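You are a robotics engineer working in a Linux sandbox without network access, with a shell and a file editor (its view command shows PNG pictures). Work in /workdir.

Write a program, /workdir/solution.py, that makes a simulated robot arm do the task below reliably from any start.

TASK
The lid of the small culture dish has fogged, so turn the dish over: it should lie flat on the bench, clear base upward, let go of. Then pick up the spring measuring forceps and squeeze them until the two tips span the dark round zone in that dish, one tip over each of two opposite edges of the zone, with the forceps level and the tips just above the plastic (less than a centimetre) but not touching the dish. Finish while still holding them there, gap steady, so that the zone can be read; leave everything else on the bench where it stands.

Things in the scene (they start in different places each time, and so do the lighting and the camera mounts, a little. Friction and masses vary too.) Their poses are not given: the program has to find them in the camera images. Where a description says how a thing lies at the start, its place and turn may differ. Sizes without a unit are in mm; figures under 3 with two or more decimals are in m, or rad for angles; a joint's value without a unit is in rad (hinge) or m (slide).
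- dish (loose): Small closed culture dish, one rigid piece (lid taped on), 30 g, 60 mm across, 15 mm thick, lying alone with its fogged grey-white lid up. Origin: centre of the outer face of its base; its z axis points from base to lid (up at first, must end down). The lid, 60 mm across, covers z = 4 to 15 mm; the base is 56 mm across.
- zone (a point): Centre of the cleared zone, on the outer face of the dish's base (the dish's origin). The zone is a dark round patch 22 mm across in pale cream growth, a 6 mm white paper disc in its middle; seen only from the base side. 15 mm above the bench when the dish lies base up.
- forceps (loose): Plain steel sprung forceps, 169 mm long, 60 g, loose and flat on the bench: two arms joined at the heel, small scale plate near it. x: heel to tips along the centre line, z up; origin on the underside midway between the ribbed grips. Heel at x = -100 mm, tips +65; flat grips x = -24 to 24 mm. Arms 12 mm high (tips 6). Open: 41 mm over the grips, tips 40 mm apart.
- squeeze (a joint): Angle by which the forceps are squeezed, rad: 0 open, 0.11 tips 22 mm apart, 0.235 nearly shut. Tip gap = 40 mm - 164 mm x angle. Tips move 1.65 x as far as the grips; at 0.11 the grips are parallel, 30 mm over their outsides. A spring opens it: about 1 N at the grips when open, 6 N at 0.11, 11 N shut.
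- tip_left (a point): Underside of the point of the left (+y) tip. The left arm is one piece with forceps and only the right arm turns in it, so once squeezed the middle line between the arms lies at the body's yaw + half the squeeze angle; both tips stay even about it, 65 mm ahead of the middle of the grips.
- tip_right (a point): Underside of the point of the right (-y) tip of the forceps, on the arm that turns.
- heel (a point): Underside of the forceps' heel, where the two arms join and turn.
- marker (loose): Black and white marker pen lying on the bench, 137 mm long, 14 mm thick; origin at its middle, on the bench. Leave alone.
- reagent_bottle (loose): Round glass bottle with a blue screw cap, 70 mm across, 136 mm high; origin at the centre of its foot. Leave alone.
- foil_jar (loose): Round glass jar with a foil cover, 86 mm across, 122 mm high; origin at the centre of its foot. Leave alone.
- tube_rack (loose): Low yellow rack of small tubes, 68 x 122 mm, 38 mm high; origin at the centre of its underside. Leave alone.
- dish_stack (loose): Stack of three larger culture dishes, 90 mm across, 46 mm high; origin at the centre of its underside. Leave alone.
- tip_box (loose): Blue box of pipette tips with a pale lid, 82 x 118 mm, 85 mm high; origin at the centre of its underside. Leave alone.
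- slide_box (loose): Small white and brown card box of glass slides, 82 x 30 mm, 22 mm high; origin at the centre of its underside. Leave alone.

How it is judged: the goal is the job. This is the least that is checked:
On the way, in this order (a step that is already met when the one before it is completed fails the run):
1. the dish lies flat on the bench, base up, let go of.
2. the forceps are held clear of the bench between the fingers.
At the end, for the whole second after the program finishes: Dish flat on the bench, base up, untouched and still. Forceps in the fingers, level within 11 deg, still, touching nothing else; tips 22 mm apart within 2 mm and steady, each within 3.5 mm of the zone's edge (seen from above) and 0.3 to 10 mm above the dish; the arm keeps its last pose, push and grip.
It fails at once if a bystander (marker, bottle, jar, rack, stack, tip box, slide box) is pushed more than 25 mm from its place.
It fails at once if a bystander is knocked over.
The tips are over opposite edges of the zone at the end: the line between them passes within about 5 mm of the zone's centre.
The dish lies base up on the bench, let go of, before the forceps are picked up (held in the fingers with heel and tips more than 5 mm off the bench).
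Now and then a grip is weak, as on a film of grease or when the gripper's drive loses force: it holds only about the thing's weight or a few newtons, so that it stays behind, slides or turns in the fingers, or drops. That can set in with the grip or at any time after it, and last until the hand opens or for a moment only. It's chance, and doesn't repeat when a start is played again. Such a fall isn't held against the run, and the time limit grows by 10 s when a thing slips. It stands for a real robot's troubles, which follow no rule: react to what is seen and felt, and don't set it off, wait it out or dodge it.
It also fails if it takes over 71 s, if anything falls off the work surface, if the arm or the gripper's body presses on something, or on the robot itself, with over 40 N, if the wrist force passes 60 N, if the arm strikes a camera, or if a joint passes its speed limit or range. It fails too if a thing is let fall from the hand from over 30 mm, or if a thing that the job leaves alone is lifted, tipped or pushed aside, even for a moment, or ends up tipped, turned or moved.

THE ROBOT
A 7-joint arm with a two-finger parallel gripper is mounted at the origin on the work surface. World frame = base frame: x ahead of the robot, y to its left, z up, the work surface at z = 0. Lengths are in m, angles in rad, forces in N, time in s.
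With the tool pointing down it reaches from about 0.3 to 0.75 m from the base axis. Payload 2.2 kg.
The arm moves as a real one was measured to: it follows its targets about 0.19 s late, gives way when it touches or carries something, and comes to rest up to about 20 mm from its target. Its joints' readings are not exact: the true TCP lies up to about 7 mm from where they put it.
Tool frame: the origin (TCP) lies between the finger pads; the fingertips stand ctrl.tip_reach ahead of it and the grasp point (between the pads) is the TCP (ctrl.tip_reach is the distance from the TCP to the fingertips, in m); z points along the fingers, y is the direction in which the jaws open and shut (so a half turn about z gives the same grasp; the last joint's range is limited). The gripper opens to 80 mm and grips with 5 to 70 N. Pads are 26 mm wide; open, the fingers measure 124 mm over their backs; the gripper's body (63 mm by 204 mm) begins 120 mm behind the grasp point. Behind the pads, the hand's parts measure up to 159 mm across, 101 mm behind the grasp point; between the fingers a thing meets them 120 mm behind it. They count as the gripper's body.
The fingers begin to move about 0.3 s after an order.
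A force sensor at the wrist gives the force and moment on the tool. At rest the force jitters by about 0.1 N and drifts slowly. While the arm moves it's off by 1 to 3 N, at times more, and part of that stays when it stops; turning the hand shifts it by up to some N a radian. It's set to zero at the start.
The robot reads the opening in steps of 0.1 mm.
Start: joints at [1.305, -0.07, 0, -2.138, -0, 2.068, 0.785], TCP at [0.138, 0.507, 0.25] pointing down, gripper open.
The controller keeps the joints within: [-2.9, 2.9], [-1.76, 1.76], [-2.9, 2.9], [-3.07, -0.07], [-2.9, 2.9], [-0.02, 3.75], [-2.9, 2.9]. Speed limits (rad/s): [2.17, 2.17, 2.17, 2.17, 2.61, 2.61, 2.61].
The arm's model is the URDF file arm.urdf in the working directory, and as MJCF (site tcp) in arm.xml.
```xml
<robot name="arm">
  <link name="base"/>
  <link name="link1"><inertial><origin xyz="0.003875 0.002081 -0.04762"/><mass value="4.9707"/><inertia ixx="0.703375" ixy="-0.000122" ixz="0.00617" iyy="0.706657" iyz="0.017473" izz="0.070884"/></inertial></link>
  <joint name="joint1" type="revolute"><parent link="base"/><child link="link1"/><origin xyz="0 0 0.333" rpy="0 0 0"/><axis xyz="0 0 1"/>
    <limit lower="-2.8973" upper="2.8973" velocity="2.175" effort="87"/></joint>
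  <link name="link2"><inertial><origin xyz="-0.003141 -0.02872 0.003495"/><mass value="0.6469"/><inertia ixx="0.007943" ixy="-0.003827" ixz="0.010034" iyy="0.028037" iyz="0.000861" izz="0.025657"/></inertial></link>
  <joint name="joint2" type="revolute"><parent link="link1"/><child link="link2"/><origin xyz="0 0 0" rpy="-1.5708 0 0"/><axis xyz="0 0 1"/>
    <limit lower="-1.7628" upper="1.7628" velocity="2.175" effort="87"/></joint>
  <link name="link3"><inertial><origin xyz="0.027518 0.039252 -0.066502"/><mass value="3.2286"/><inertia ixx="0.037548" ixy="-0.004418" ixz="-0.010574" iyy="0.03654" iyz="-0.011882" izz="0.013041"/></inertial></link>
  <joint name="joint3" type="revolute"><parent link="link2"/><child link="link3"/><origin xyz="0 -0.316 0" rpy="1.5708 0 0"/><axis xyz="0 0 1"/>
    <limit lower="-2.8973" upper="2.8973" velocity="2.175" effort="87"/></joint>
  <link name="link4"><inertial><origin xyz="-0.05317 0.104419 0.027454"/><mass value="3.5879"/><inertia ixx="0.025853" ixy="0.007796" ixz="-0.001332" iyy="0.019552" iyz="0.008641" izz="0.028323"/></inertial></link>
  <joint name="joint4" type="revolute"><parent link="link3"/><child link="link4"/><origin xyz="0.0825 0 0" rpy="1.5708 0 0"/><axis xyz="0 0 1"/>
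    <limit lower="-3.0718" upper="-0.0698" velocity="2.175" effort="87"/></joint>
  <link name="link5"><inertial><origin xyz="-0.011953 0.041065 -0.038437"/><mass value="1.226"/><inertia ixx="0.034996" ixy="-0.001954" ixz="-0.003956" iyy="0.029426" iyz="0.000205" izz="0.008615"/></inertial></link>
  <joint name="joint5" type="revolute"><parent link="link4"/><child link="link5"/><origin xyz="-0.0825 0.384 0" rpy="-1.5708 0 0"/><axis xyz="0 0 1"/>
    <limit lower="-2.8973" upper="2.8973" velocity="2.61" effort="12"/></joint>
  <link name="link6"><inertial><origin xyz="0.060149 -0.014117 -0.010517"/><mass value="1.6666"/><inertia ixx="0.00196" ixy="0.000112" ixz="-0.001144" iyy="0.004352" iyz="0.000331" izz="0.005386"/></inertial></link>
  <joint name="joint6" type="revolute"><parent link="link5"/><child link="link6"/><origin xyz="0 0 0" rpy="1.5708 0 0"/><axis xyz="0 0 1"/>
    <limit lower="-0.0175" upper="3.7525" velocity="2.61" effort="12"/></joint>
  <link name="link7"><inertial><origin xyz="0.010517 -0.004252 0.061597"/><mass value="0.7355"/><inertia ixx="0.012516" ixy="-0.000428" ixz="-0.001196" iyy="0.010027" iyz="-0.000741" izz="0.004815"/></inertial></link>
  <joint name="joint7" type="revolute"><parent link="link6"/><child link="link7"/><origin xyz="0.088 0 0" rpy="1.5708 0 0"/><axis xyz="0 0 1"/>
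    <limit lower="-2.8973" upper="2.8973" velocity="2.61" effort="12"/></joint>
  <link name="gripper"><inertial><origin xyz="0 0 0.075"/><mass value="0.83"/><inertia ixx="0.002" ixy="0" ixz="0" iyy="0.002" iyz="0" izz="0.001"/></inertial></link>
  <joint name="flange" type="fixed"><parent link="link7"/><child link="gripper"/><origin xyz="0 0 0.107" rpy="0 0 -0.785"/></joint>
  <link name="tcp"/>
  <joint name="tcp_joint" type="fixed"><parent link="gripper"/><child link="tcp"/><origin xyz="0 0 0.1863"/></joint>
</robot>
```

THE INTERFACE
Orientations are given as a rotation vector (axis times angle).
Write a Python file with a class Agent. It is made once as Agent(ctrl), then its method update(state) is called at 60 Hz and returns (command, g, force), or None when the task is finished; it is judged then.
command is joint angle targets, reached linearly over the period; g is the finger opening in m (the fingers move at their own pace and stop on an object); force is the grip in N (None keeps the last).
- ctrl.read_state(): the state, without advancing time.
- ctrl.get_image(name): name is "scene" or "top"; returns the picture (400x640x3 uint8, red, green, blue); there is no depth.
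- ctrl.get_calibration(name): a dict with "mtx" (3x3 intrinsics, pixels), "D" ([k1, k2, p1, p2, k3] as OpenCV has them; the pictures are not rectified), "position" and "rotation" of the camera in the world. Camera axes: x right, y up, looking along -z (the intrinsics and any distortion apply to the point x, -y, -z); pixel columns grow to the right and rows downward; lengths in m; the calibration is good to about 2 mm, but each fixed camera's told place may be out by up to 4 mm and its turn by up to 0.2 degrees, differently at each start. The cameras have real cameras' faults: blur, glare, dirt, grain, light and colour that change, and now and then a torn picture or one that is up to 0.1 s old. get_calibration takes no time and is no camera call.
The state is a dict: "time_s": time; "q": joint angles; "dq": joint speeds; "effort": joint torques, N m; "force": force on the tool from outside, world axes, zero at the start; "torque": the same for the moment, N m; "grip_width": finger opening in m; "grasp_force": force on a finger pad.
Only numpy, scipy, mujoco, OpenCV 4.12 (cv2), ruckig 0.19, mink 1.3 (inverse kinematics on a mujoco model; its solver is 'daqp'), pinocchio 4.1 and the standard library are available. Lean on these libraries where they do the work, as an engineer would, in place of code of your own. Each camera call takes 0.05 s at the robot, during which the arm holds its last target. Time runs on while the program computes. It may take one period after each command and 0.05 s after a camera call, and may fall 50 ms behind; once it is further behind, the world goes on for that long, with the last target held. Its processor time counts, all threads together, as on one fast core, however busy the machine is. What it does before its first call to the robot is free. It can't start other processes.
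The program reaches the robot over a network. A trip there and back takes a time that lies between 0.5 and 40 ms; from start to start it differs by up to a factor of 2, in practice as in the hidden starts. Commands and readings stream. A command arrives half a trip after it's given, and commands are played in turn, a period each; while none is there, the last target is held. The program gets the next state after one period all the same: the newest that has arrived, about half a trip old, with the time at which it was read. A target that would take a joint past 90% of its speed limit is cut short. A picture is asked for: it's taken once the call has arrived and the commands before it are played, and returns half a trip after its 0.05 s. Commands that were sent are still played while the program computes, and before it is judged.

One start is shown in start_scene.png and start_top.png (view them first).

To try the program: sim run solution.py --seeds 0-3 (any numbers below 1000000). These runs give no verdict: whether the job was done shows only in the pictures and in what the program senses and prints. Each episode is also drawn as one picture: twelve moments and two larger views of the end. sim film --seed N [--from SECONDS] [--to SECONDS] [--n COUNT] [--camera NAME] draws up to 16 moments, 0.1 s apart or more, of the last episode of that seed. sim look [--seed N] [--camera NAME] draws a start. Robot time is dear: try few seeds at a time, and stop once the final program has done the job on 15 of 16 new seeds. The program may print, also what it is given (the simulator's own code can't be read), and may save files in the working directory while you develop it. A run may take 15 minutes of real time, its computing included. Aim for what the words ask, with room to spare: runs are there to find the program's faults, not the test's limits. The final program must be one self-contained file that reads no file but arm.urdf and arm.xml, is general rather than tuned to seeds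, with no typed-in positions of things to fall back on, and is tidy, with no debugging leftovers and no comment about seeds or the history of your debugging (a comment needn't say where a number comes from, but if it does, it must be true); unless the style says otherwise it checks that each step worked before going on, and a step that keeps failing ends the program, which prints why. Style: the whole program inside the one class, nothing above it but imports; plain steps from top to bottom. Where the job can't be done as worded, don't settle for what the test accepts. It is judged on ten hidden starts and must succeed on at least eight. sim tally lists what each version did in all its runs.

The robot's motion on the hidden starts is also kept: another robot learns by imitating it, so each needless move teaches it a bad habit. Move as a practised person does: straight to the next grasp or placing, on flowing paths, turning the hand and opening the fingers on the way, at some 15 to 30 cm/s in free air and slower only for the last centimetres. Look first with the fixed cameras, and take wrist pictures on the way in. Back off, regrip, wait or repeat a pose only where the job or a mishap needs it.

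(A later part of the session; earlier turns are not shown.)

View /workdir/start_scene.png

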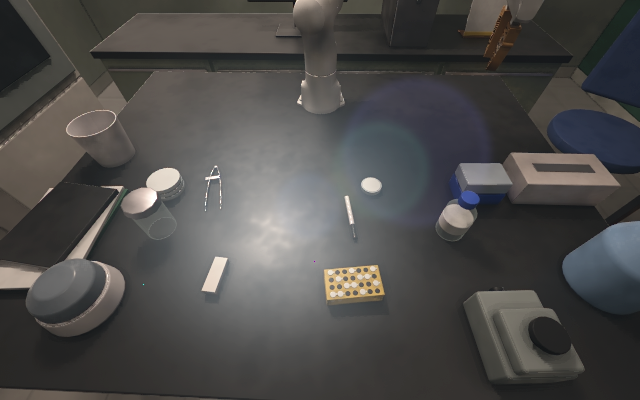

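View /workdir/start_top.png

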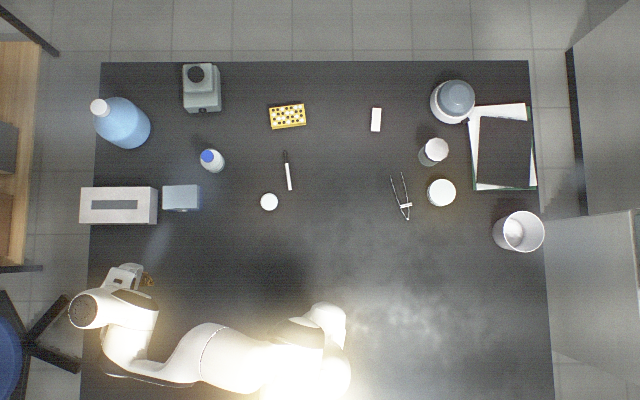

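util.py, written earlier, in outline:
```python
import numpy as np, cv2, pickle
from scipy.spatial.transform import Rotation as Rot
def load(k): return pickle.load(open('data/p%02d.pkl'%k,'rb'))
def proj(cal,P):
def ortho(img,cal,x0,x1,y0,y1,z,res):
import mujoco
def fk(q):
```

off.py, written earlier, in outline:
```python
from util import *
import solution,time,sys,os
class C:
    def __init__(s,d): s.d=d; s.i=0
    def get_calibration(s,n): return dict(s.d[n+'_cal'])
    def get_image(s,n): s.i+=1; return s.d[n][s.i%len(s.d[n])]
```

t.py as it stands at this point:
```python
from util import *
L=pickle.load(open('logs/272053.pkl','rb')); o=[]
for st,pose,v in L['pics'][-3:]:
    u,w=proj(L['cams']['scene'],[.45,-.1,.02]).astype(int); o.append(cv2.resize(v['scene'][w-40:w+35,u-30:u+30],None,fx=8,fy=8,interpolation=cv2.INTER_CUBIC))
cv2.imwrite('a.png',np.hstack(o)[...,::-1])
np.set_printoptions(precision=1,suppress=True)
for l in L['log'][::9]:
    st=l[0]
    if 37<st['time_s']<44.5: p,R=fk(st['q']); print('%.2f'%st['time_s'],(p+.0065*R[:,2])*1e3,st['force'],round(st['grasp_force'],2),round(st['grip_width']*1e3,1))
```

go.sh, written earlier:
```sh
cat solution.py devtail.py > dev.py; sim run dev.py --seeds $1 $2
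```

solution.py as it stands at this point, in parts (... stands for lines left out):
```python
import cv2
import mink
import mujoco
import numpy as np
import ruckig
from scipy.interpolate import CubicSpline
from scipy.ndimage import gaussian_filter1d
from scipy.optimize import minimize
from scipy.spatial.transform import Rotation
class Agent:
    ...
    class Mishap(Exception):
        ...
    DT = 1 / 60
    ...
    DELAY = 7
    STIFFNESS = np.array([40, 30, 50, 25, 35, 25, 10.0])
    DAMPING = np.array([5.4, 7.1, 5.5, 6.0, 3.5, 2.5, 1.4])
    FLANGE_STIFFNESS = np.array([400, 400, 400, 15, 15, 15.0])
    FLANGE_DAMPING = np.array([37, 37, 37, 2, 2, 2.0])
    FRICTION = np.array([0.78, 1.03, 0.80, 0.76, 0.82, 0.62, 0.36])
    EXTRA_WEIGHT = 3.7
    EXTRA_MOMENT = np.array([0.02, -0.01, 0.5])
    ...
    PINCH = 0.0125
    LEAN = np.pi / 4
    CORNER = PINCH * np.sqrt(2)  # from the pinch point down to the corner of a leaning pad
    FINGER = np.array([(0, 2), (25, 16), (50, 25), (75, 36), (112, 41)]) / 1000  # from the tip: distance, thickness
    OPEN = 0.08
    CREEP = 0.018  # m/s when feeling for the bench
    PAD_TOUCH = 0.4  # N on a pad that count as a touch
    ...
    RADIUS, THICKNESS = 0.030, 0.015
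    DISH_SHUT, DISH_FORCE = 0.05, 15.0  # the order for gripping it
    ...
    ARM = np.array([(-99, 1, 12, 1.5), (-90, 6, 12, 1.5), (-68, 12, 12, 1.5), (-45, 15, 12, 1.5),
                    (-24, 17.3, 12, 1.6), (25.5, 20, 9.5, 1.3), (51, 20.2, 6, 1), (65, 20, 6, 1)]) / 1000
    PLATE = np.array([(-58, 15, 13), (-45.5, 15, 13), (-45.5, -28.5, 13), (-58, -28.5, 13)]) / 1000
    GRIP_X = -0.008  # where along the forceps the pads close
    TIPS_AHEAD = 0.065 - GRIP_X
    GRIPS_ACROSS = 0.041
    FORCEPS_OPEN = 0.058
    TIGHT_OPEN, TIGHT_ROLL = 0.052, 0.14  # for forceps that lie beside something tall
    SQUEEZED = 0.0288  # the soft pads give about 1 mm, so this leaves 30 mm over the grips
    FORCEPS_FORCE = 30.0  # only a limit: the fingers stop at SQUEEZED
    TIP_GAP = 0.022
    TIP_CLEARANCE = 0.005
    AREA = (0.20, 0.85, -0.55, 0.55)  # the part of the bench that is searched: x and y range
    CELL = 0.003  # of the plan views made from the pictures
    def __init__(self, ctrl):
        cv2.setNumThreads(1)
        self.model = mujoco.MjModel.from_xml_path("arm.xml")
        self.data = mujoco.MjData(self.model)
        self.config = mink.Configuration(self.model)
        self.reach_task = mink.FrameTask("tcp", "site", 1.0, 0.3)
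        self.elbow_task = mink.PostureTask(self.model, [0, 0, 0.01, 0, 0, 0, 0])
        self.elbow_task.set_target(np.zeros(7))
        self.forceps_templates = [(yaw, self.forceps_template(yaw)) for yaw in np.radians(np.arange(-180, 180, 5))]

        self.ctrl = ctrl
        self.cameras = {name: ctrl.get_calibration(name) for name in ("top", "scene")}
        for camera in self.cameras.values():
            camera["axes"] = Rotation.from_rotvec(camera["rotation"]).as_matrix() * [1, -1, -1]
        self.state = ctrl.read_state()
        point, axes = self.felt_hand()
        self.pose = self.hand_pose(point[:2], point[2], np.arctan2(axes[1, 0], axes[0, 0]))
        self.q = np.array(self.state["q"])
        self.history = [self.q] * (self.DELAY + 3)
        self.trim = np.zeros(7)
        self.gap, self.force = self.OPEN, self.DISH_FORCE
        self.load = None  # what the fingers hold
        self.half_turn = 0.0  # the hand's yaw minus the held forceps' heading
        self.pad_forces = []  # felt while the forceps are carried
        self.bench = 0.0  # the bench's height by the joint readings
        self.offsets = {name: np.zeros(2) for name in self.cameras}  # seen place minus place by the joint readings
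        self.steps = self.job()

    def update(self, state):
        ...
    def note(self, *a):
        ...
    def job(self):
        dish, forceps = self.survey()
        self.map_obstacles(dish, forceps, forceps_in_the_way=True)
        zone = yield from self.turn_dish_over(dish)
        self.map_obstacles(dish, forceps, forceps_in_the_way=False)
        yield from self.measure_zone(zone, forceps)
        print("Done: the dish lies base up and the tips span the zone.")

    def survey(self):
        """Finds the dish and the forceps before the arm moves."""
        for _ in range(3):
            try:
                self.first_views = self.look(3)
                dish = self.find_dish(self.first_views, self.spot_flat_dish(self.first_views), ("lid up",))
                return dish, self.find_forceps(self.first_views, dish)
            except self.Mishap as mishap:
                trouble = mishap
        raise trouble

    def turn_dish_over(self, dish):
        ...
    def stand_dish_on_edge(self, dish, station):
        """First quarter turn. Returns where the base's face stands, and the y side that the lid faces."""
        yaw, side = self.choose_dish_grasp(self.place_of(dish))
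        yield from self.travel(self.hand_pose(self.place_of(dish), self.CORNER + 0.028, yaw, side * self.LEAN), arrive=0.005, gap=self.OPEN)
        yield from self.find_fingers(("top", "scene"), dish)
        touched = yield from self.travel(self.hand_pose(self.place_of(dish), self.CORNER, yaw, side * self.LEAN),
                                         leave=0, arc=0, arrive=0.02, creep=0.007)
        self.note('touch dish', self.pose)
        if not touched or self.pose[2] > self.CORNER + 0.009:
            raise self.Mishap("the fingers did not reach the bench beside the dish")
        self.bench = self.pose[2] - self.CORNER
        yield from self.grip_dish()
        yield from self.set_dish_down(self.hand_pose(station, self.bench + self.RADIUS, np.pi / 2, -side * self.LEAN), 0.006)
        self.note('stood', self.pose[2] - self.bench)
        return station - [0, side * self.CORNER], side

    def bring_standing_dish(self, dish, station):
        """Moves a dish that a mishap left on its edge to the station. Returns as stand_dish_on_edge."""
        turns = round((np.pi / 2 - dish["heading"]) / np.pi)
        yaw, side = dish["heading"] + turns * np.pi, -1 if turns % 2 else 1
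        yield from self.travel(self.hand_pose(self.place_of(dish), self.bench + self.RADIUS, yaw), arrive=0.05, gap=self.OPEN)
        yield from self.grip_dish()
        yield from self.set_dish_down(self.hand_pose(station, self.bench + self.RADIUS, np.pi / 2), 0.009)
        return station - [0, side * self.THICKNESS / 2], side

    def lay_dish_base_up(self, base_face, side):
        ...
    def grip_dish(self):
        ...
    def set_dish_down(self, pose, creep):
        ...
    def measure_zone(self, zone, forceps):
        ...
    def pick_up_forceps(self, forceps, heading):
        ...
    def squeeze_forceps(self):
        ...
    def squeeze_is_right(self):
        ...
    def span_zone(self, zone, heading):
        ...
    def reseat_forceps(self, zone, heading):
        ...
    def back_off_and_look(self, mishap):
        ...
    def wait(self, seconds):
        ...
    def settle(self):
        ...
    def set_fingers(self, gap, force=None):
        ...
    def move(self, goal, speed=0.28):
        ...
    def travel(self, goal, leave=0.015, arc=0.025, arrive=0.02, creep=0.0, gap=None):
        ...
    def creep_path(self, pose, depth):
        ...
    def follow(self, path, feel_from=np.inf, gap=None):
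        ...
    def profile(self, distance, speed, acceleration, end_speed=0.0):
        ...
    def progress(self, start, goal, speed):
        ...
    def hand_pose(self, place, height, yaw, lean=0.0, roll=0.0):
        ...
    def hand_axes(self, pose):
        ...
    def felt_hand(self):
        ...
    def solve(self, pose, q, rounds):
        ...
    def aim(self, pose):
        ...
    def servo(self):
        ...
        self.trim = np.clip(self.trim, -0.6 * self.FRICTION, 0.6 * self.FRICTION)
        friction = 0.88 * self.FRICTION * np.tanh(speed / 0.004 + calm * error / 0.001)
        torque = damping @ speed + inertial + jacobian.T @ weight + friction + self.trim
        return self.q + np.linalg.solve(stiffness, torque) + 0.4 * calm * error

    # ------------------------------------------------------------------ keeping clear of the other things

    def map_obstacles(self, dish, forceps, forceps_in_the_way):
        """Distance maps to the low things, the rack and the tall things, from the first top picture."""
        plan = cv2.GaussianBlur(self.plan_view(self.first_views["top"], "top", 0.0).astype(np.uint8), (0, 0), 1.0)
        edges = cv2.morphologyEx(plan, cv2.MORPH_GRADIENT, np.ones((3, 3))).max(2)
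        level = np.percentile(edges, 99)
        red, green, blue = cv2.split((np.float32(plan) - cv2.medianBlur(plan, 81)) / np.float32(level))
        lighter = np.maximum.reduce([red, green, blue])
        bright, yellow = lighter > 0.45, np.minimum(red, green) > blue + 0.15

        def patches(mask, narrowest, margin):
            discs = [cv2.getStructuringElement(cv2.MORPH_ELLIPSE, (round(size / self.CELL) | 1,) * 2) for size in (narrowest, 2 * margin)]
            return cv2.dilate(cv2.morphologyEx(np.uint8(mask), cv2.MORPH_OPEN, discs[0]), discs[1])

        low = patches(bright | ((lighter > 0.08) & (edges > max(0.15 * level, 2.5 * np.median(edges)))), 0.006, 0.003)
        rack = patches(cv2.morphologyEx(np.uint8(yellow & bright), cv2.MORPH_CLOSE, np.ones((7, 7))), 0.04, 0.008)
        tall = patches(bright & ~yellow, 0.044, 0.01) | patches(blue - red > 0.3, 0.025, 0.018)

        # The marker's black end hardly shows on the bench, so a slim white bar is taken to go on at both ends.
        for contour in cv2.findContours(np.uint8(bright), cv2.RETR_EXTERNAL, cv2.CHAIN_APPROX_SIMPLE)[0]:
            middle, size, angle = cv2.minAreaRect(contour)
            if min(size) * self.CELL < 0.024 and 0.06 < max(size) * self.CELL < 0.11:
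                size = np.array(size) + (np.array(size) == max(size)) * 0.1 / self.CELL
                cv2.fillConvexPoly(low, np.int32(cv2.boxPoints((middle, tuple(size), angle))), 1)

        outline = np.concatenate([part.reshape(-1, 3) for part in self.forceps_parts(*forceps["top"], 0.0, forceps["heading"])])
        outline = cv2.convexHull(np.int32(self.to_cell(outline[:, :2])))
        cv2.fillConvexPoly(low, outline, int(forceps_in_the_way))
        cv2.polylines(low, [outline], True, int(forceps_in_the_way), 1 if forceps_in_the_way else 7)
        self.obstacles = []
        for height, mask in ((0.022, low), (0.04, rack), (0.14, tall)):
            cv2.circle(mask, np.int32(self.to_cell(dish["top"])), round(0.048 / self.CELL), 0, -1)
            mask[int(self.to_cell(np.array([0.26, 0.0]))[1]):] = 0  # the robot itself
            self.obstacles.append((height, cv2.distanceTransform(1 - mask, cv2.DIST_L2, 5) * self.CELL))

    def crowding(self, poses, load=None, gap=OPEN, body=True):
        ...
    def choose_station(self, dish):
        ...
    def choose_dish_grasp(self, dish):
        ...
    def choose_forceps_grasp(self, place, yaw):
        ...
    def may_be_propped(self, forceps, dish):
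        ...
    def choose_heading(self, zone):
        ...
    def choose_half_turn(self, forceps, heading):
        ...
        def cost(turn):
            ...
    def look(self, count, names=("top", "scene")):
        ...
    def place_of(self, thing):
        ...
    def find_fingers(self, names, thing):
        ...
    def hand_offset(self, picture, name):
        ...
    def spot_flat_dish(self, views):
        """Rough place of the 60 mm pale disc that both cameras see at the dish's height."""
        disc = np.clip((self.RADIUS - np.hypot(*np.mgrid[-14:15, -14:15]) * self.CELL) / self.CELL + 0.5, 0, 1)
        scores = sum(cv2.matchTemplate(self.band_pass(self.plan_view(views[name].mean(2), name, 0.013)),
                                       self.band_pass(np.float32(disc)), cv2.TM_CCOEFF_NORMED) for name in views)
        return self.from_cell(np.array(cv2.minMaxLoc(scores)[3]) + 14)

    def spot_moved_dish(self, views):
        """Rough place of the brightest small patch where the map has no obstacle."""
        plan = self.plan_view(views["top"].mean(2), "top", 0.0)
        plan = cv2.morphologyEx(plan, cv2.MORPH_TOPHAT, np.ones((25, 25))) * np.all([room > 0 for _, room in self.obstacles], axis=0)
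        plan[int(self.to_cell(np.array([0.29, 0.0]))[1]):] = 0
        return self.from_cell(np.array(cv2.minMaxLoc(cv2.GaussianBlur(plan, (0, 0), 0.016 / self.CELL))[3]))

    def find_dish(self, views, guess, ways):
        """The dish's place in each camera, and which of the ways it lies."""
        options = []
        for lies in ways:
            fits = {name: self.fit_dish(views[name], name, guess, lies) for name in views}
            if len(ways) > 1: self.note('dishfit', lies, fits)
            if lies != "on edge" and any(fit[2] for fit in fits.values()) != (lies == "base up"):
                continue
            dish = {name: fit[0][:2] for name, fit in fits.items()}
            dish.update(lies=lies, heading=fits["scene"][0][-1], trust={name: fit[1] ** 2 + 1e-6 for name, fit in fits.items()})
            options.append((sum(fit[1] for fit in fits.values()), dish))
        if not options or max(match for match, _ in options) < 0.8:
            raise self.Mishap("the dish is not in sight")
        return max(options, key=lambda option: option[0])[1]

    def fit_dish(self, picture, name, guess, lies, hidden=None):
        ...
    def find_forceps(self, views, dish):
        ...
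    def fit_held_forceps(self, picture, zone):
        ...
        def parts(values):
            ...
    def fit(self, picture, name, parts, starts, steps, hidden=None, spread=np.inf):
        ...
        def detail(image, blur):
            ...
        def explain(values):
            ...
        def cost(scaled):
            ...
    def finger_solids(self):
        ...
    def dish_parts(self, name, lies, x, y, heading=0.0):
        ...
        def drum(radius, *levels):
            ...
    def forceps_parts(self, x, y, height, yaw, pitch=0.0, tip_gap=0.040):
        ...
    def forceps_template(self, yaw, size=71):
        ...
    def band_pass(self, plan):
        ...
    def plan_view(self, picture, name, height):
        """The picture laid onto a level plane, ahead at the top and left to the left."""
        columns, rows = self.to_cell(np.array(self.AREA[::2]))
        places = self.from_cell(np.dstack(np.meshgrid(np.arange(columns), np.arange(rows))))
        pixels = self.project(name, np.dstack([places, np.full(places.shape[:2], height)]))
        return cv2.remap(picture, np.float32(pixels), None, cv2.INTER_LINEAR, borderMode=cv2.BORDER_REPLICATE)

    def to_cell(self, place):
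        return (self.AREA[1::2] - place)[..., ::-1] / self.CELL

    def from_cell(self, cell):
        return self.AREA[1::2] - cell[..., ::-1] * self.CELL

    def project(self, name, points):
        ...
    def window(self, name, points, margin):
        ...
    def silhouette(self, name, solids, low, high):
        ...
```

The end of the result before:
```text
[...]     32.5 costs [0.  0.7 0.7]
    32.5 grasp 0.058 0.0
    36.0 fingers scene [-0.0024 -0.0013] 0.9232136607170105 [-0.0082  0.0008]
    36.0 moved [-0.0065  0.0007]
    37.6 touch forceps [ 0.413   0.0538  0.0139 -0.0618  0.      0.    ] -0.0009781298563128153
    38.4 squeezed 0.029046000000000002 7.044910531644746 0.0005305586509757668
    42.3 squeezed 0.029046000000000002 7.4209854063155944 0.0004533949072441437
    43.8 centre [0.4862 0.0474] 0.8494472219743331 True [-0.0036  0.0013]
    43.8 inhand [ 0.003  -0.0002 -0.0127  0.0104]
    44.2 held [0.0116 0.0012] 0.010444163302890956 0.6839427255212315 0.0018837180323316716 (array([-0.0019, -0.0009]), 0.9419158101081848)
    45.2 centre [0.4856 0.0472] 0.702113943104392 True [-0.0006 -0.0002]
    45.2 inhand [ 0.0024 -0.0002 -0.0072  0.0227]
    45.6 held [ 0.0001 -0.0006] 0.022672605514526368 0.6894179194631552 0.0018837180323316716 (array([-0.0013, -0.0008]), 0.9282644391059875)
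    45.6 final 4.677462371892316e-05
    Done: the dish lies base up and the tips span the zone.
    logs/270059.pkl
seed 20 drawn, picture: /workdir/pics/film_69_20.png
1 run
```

```bash
cd /workdir; sim film --seed 14 --from 14 --to 23 --n 16 --camera scene; python - <<'E'
from util import *
L=pickle.load(open('logs/269185.pkl','rb'))
cv2.imwrite('a.png',np.hstack([L['pics'][-1][2][n] for n in('top','scene')])[...,::-1])
for l in L['log'][::12]:
    st=l[0]
    if 14<st['time_s']<19.5: print('%.2f'%st['time_s'],l[3].round(3),round(st['grasp_force'],2),round(st['grip_width']*1e3,1))
E
ls -t pics | head -1; cp pics/$(ls -t pics | head -1) b.png
```

View /workdir/b.png

View /workdir/a.png

```text
picture: /workdir/pics/part_0_14.png
14.05 [ 0.485 -0.053  0.032  1.571 -0.785  0.   ] 0.0 79.9
14.25 [ 0.485 -0.053  0.032  1.571 -0.785  0.   ] 0.0 78.4
14.45 [ 0.485 -0.053  0.032  1.571 -0.785  0.   ] 0.02 60.2
14.65 [ 0.485 -0.053  0.032  1.571 -0.785  0.   ] 15.0 57.1
14.85 [ 0.485 -0.053  0.043  1.571 -0.783  0.   ] 15.0 57.1
15.05 [ 0.485 -0.053  0.05   1.571 -0.732  0.   ] 0.0 65.7
15.25 [ 0.485 -0.053  0.05   1.571 -0.593  0.   ] 0.0 79.4
15.45 [ 0.485 -0.053  0.05   1.571 -0.399  0.   ] 0.0 79.9
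15.65 [ 0.485 -0.053  0.05   1.571 -0.211  0.   ] 0.0 79.9
15.85 [ 0.485 -0.053  0.05   1.571 -0.035  0.   ] 0.0 79.9
16.05 [ 0.485 -0.053  0.05   1.571  0.141 -0.   ] 0.0 79.9
16.25 [ 0.485 -0.053  0.05   1.571  0.331 -0.   ] 0.0 79.9
16.45 [ 0.485 -0.053  0.05   1.571  0.529 -0.   ] 0.0 79.9
16.65 [ 0.485 -0.053  0.05   1.571  0.695 -0.   ] 0.0 79.9
16.85 [ 0.485 -0.053  0.044  1.571  0.775 -0.   ] 0.0 79.9
17.05 [ 0.485 -0.053  0.03   1.571  0.785 -0.   ] 0.0 79.9
17.25 [ 0.485 -0.053  0.025  1.571  0.785 -0.   ] 0.0 79.9
17.45 [ 0.485 -0.053  0.021  1.571  0.785 -0.   ] 0.0 79.2
17.65 [ 0.485 -0.053  0.018  1.571  0.785 -0.   ] 0.0 61.8
17.85 [ 0.485 -0.053  0.019  1.571  0.785 -0.   ] 15.0 57.2
18.05 [ 0.485 -0.053  0.019  1.571  0.785 -0.   ] 15.0 57.2
18.25 [ 0.485 -0.053  0.019  1.571  0.785 -0.   ] 0.0 67.3
18.45 [ 0.485 -0.053  0.019  1.571  0.785 -0.   ] 0.0 79.7
18.83 [ 0.485 -0.053  0.019  1.571  0.785 -0.   ] 0.0 79.9
19.03 [ 0.485 -0.053  0.033  1.571  0.785 -0.   ] 0.0 79.9
19.23 [ 0.485 -0.053  0.067  1.571  0.785 -0.   ] 0.0 79.9
19.43 [ 0.482 -0.056  0.103  1.571  0.778 -0.   ] 0.0 79.9
part_0_14.png
```

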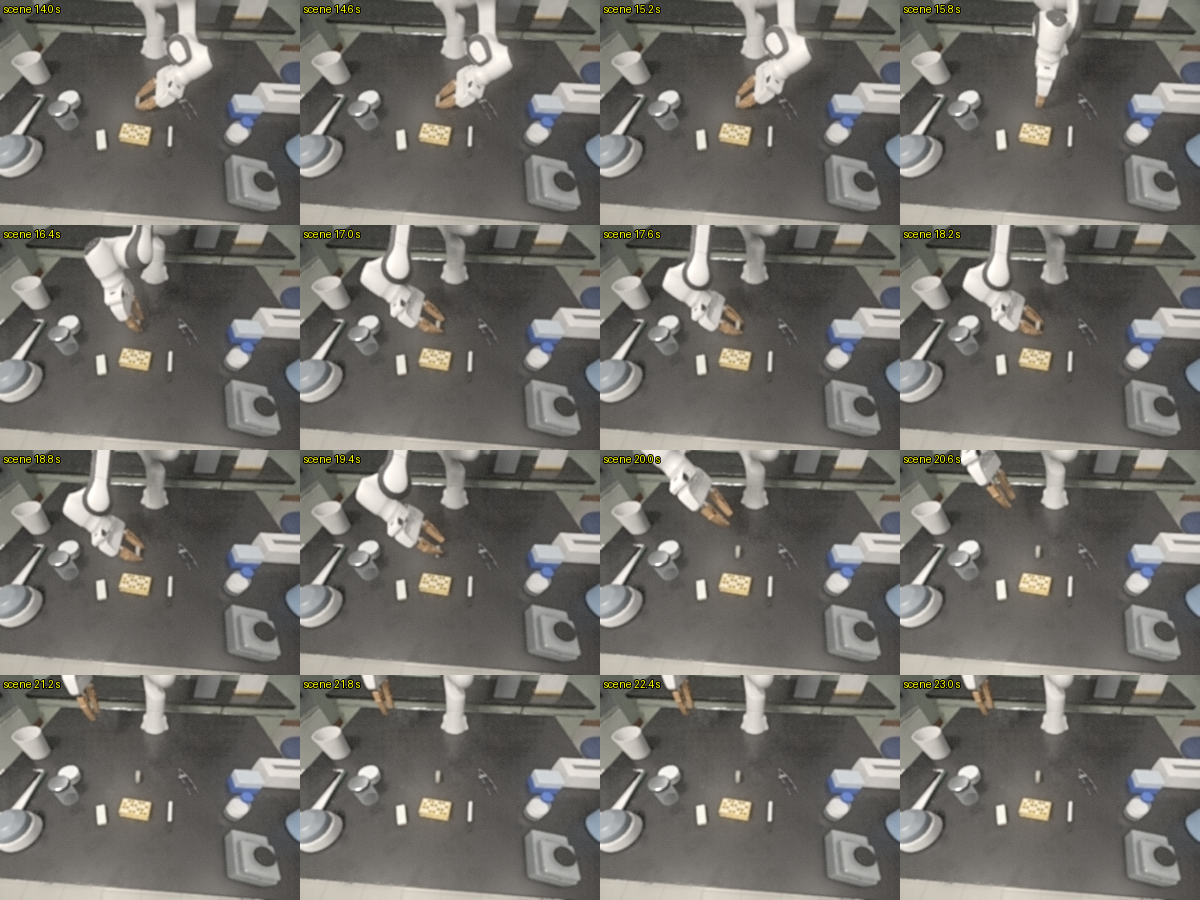

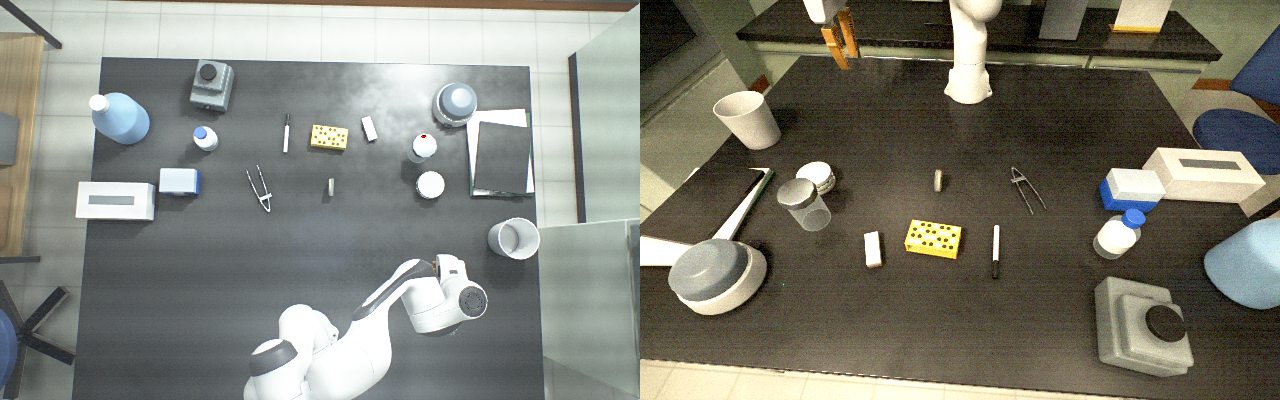

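```bash
cd /workdir; python - <<'E'
s=open('solution.py').read()
def rep(a,b):
    global s
    assert s.count(a)==1,(s.count(a),a)
    s=s.replace(a,b)
def between(a,b,new):
    global s
    i=s.index(a); j=s.index(b,i); s=s[:i]+new+s[j:]
between("    def spot_moved_dish","    def find_dish",'''    def spot_moved_dish(self, views):
        """Rough place of the brightest small patch within reach that was bare bench or dish in the first picture."""
        now, before = [cv2.morphologyEx(cv2.GaussianBlur(self.plan_view(v["top"].mean(2), "top", 0.0), (0, 0), 1.0),
                                        cv2.MORPH_TOPHAT, np.ones((25, 25))) for v in (views, self.first_views)]
        places = self.plan_places()
        before[np.linalg.norm(places - self.first_dish, axis=2) < 0.045] = 0
        free = np.all([room > 0 for _, room in self.obstacles], axis=0) & (places[..., 0] > 0.31) & (np.linalg.norm(places, axis=2) < 0.78)
        gain = np.maximum(now - 1.3 * cv2.dilate(before, np.ones((3, 3))), 0) * free
        return self.from_cell(np.array(cv2.minMaxLoc(cv2.GaussianBlur(gain, (0, 0), 0.016 / self.CELL))[3]))

''')
rep("""        columns, rows = self.to_cell(np.array(self.AREA[::2]))
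        places = self.from_cell(np.dstack(np.meshgrid(np.arange(columns), np.arange(rows))))
""","        places = self.plan_places()\n")
rep("    def to_cell(self","""    def plan_places(self):
        columns, rows = self.to_cell(np.array(self.AREA[::2]))
        return self.from_cell(np.dstack(np.meshgrid(np.arange(columns), np.arange(rows))))

    def to_cell(self""")
rep("""                return dish, self.find_forceps""","""                self.first_dish = dish["top"]
                return dish, self.find_forceps""")
rep("""def map_obstacles(self, dish, forceps,""","def map_obstacles(self, forceps,"); s=s.replace("self.map_obstacles(dish, forceps","self.map_obstacles(forceps")
rep("""self.to_cell(dish["top"])), round""","self.to_cell(self.first_dish)), round")
open('solution.py','w').write(s)
E
cat > t.py <<'E'
from util import *
import solution
from off import C
np.set_printoptions(precision=3,suppress=True)
for f in ('269185','270314','272053'):
  L=pickle.load(open('logs/%s.pkl'%f,'rb')); P=[p[2] for p in L['pics'] if len(p[2])==2]
  a=solution.Agent(C({**{n+'_cal':L['cams'][n] for n in P[0]},**{n:[P[0][n]] for n in P[0]}})); d,fo=a.survey(); a.map_obstacles(fo,True)
  for p in (P[2:] if f=='269185' else P[2:3]):
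    v={n:np.float32(p[n]) for n in p}; g=a.spot_moved_dish(v); d=a.find_dish(v,g,("lid up","base up","on edge")); print(g,d)
    if d['lies']=='on edge':
      for n in v: print(n,[a.fit(v[n],n,lambda x:a.dish_parts(n,'on edge',*x),[np.r_[d[n],h]],[.003,.003,.15])[:2] for h in(1.57,-1.57)])
E
python t.py
```

```text
[ 0.496 -0.059] {'top': array([ 0.483, -0.057]), 'scene': array([ 0.486, -0.059]), 'lies': 'on edge', 'heading': np.float64(1.6178876329110305), 'trust': {'top': np.float64(0.8015618877611038), 'scene': np.float64(0.6632241028932457)}}
top [(array([ 0.484, -0.059,  1.563]), np.float64(0.8771801708022465)), (array([ 0.483, -0.057, -1.55 ]), np.float64(0.883602278213109))]
scene [(array([ 0.487, -0.062,  1.615]), np.float64(0.8553927506114096)), (array([ 0.486, -0.058, -1.534]), np.float64(0.8489378993245625))]
[ 0.496 -0.059] {'top': array([ 0.483, -0.057]), 'scene': array([ 0.485, -0.058]), 'lies': 'on edge', 'heading': np.float64(1.6158003188492187), 'trust': {'top': np.float64(0.8190440555863512), 'scene': np.float64(0.6415308578658189)}}
top [(array([ 0.484, -0.06 ,  1.583]), np.float64(0.8953954999928913)), (array([ 0.484, -0.057, -1.572]), np.float64(0.9003351999419494))]
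scene [(array([ 0.485, -0.058,  1.623]), np.float64(0.8269805222020673)), (array([ 0.485, -0.059, -1.529]), np.float64(0.8482766661996969))]
[ 0.496 -0.059] {'top': array([ 0.483, -0.057]), 'scene': array([ 0.485, -0.058]), 'lies': 'on edge', 'heading': np.float64(1.625086923528264), 'trust': {'top': np.float64(0.7845095484224103), 'scene': np.float64(0.6710990130213399)}}
top [(array([ 0.484, -0.056,  1.573]), np.float64(0.886432406403379)), (array([ 0.484, -0.057, -1.572]), np.float64(0.9037573686011722))]
scene [(array([ 0.486, -0.059,  1.625]), np.float64(0.8396732560178686)), (array([ 0.485, -0.059, -1.53 ]), np.float64(0.8659323841096648))]
[ 0.493 -0.059] {'top': array([ 0.483, -0.057]), 'scene': array([ 0.485, -0.059]), 'lies': 'on edge', 'heading': np.float64(-1.5356349021275217), 'trust': {'top': np.float64(0.8171182609913076), 'scene': np.float64(0.6964776994873991)}}
top [(array([ 0.483, -0.057,  1.573]), np.float64(0.8819741331609847)), (array([ 0.483, -0.057, -1.57 ]), np.float64(0.9026571090792681))]
scene [(array([ 0.485, -0.063,  1.611]), np.float64(0.8724345999800599)), (array([ 0.485, -0.058, -1.552]), np.float64(0.8478827340614196))]
[ 0.529 -0.146] {'top': array([ 0.527, -0.146]), 'scene': array([ 0.522, -0.149]), 'lies': 'lid up', 'heading': np.float64(-0.14900000000000002), 'trust': {'top': np.float64(0.9152557977541257), 'scene': np.float64(0.900514220822927)}}
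[ 0.502 -0.047] {'top': array([ 0.5  , -0.046]), 'scene': array([ 0.495, -0.046]), 'lies': 'lid up', 'heading': np.float64(-0.045837371826171806), 'trust': {'top': np.float64(0.7782689529597925), 'scene': np.float64(0.7341834571206881)}}
```

```bash
cd /workdir; python - <<'E'
s=open('solution.py').read()
def rep(a,b):
    global s
    assert s.count(a)==1,(s.count(a),a)
    s=s.replace(a,b)
rep("""        yaw, side = self.choose_dish_grasp(self.place_of(dish))
""","""        yaw, side = self.choose_dish_grasp(self.place_of(dish))
        self.lid_side = side
""")
rep("""        turns = round((np.pi / 2 - dish["heading"]) / np.pi)
        yaw, side = dish["heading"] + turns * np.pi, -1 if turns % 2 else 1
""","""        turns = round((np.pi / 2 - dish["heading"]) / np.pi)
        yaw, side = dish["heading"] + turns * np.pi, -1 if turns % 2 else 1
        if abs((self.cameras["scene"]["position"][:2] - dish["scene"]) @ [np.cos(yaw), np.sin(yaw)]) < 0.2:
            side = self.lid_side  # neither face shows well, so go by the way it was being turned
""")
rep("""        self.half_turn = 0.0  #""","""        self.lid_side = 1  # the y side that the lid is turned towards
        self.half_turn = 0.0  #""")
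open('solution.py','w').write(s)
E
fault(){ (cat solution.py devtail.py faults.py; echo "FAULT=$2") > dev$1.py; sim run dev$1.py --seeds $1 > o$1.txt; }
fault 14 "[(2,-1,2.5,0.08,None),(5,0.8,1.4,0.055,None)]"; sh go.sh 29 > o29.txt;  sh go.sh 23 > o23.txt; cat o14.txt o29.txt o23.txt | grep -v -e dishfit -e costs
```

```text
seed 14: ran (58.92 s, 0.88 s of it while the program computed)
  peaks (forces smoothed over 0.04 s; joint_speed as a share of its limit): {'wrist_N': 6.71, 'joint_speed': 0.72}
  printed:
    0.0 station [ 0.485 -0.075]
    5.3 fingers top [-0.0039  0.0029] 0.9002965092658997 [ 0.0025 -0.0029]
    5.3 fingers scene [-0.0026  0.0104] 0.6845144629478455 [ 0.004  -0.0105]
    5.3 moved [ 0.0024 -0.0025]
    6.9 touch dish [ 0.4948 -0.2678  0.0197  1.6002 -0.7851 -0.0231]
    7.6 gripped 0.057246000000000005 15.08625553495051
    11.6 stood 0.030090438892693718
    13.9 swung
    14.6 gripped 0.057105 14.99999038875103
    18.6 laid 0.017087452270622527
    18.6 zone top False 0.3173975368412423
    18.6 zone scene False 0.13202462209273594
    Looking again: the dish does not lie base up.
    22.0 refound {'top': array([ 0.483 , -0.0569]), 'scene': array([ 0.4856, -0.0586]), 'lies': 'on edge', 'heading': np.float64(1.6178876329110305), 'trust': {'top': np.float64(0.8015618877611038), 'scene': np.float64(0.6632241028932457)}}
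    26.8 gripped 0.057246000000000005 15.000018551945686
    30.9 swung
    31.6 gripped 0.056400000000000006 14.993244151119143
    35.5 laid 0.019460602342305795
    35.5 zone top True 0.9164967965107149
    35.5 grasp 0.058 0.0
    38.5 fingers scene [-0.0082  0.0043] 0.7733755111694336 [ 0.0066 -0.0025]
    38.5 moved [ 0.0042 -0.0013]
    40.1 touch forceps [ 0.4902  0.1873  0.0145  0.4092 -0.      0.    ] -3.6529349127831234e-05
    40.9 squeezed 0.029046000000000002 6.454026988358237 0.00016791080545398504
    Looking again: the forceps slipped out of the fingers.
    47.0 refound {'top': array([ 0.484 , -0.0564]), 'scene': array([ 0.4857, -0.0571]), 'lies': 'base up', 'heading': np.float64(-0.057072743439872974), 'trust': {'top': np.float64(0.9068603036389715), 'scene': np.float64(0.8337895091793245)}} {'top': array([0.4307, 0.0362]), 'scene': array([0.4336, 0.0354]), 'heading': np.float64(0.277407557346286), 'trust': {'top': np.float64(0.6212701958105016), 'scene': np.float64(0.535194908836535)}}
    47.0 grasp 0.058 0.0
    50.8 fingers scene [-0.0021  0.0036] 0.7608286738395691 [-0.003  -0.0003]
    50.8 moved [-0.0019 -0.0003]
    52.4 touch forceps [ 0.4368  0.0318  0.0138  0.2774 -0.      0.    ] -0.0007930695899013192
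    53.3 squeezed 0.029046000000000002 6.660662584909005 0.00025449817480540336
    55.1 centre [ 0.4857 -0.057 ] 0.9119157656961536 True [-0.0026 -0.0001]
    55.1 inhand [-0.0039 -0.0001 -0.0008  0.0309]
    55.6 held [0.0165 0.0026] 0.030909518297103204 0.6662921886327887 0.004171505570411682 (array([0.0015, 0.0052]), 0.9077024459838867)
    56.6 centre [ 0.4857 -0.057 ] 0.8450781182317516 True [0. 0.]
    56.6 inhand [-0.0018 -0.0001 -0.0012  0.0219]
    57.1 held [-0.0004 -0.0001] 0.021857894181121083 0.7136749825240892 0.004171505570411682 (array([-0.0001,  0.005 ]), 0.9000053405761719)
    57.1 final -0.0004258045898747481
    Done: the dish lies base up and the tips span the zone.
    logs/269185.pkl
seed 14 drawn, picture: /workdir/pics/film_70_14.png
1 run
seed 29: ran (68.98 s, 0.97 s of it while the program computed)
  peaks (forces smoothed over 0.04 s; joint_speed as a share of its limit): {'wrist_N': 50.83, 'joint_speed': 0.92}
  printed:
    0.0 station [0.485 0.05 ]
    3.9 fingers top [-0.0032  0.0013] 0.9468674659729004 [-0.0007 -0.0001]
    3.9 fingers scene [ 0.0047 -0.0021] 0.8690325021743774 [-0.0008  0.0008]
    3.9 moved [-0.0007  0.0002]
    5.4 touch dish [ 0.6027  0.2809  0.0193  3.0533 -0.0693 -0.7823]
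    6.1 gripped 0.057246000000000005 15.111148723256065
    10.5 stood 0.02833037701341103
    13.4 swung
    14.2 gripped 0.050055 11.855167681351304
    Looking again: the fingers missed the dish.
    18.5 refound {'top': array([0.449, 0.091]), 'scene': array([0.455 , 0.0888]), 'lies': 'on edge', 'heading': np.float64(-2.2116572993106898), 'trust': {'top': np.float64(0.7614021806748336), 'scene': np.float64(0.7839605848067662)}}
    23.6 gripped 0.057246000000000005 15.000003176739938
    Looking again: the dish shifted in the fingers.
    31.0 refound {'top': array([0.4781, 0.0942]), 'scene': array([0.4852, 0.0918]), 'lies': 'lid up', 'heading': np.float64(0.09183889770507815), 'trust': {'top': np.float64(0.9209407173994685), 'scene': np.float64(0.860819130799734)}}
    34.6 fingers top [-0.0036  0.0034] 0.9616198539733887 [ 0.0007 -0.0025]
    34.6 fingers scene [0.0067 0.0002] 0.8624325394630432 [-0.0024 -0.0017]
    34.6 moved [-0.0002 -0.0022]
    35.4 touch dish [ 0.4808  0.091   0.0264  1.5005 -0.7835  0.0551]
    36.3 gripped 0.050196000000000005 20.555345078464597
    Looking again: the fingers missed the dish.
    40.5 refound {'top': array([0.4739, 0.0971]), 'scene': array([0.4806, 0.0947]), 'lies': 'lid up', 'heading': np.float64(0.0947420234680176), 'trust': {'top': np.float64(0.9207718055216195), 'scene': np.float64(0.8593622823635768)}}
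    44.1 fingers top [-0.0038  0.0032] 0.9615749716758728 [ 0.0013 -0.    ]
    44.1 fingers scene [ 0.0065 -0.0002] 0.8610019683837891 [-0.0023  0.001 ]
    44.1 moved [0.0003 0.0003]
    44.9 touch dish [ 0.4767  0.0942  0.0263  1.5036 -0.7836  0.0527]
    45.8 gripped 0.050196000000000005 21.609449519146438
    Looking again: the fingers missed the dish.
    50.0 refound {'top': array([0.4724, 0.0979]), 'scene': array([0.4796, 0.0954]), 'lies': 'lid up', 'heading': np.float64(0.09540108489990237), 'trust': {'top': np.float64(0.9195487547850231), 'scene': np.float64(0.8550898943145423)}}
    55.9 fingers top [0.0004 0.007 ] 0.97279953956604 [-0.0034 -0.004 ]
    55.9 fingers scene [0.0047 0.0028] 0.9718224406242371 [-0.0005 -0.0023]
    55.9 moved [-0.002  -0.0032]
    57.0 touch dish [ 0.4734  0.0917  0.0185  1.5061  0.7838 -0.0508]
    57.7 gripped 0.05696400000000001 16.681694250146393
    63.9 stood 0.024999207641499856
    66.7 swung
    67.6 gripped 0.050055 1.7396100953919813
    Stopped: the dish could not be turned over: the fingers missed the dish.
    logs/272784.pkl
seed 29 drawn, picture: /workdir/pics/film_71_29.png
1 run
seed 23: ran (30.01 s, 0.48 s of it while the program computed)
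  peaks (forces smoothed over 0.04 s; joint_speed as a share of its limit): {'wrist_N': 4.99, 'joint_speed': 0.94}
  printed:
    0.0 station [ 0.47  -0.075]
    4.7 fingers top [-0.0007 -0.0021] 0.7989121079444885 [ 0.0017 -0.0008]
    4.7 fingers scene [-0.0024  0.0023] 0.9519883990287781 [0.0014 0.0006]
    4.7 moved [0.0015 0.0003]
    6.2 touch dish [ 0.6818  0.1341  0.0195  2.8122 -0.2541 -0.7432]
    6.9 gripped 0.057246000000000005 15.179730740292143
    11.0 stood 0.030467814786885625
    13.3 swung
    14.0 gripped 0.056259 14.999970830976963
    18.5 laid 0.01277542078202126
    18.5 zone top True 0.7267155002639581
    18.5 grasp 0.058 0.0
    21.7 fingers scene [-0.0095  0.0048] 0.8346937298774719 [ 0.0072 -0.0021]
    21.7 moved [ 0.0058 -0.0017]
    23.2 touch forceps [ 0.521  -0.1927  0.0143 -0.6937  0.     -0.    ] -3.2196337660980734e-05
    24.0 squeezed 0.029046000000000002 6.32388140271587 0.0003570950392807505
    26.2 centre [ 0.4697 -0.0472] 0.7806951202104921 True [0.0078 0.0015]
    26.2 inhand [-0.0047  0.0001  0.0174  0.0069]
    26.7 held [0.0273 0.0048] 0.00688188906198524 0.7518269679910423 0.014116466045379639 (array([-0.0033,  0.0044]), 0.9444139003753662)
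    27.8 centre [ 0.4695 -0.0473] 0.7091439198119126 True [-0.0002 -0.0001]
    27.8 inhand [-0.0061 -0.0001  0.0171  0.0117]
    28.2 held [0.0008 0.0005] 0.01165076768025756 0.8412207691353787 0.014116466045379639 (array([-0.0021,  0.0045]), 0.9433112144470215)
    28.2 final -8.9115628226423e-05
    Done: the dish lies base up and the tips span the zone.
    logs/260773.pkl
seed 23 drawn, picture: /workdir/pics/film_72_23.png
1 run
```

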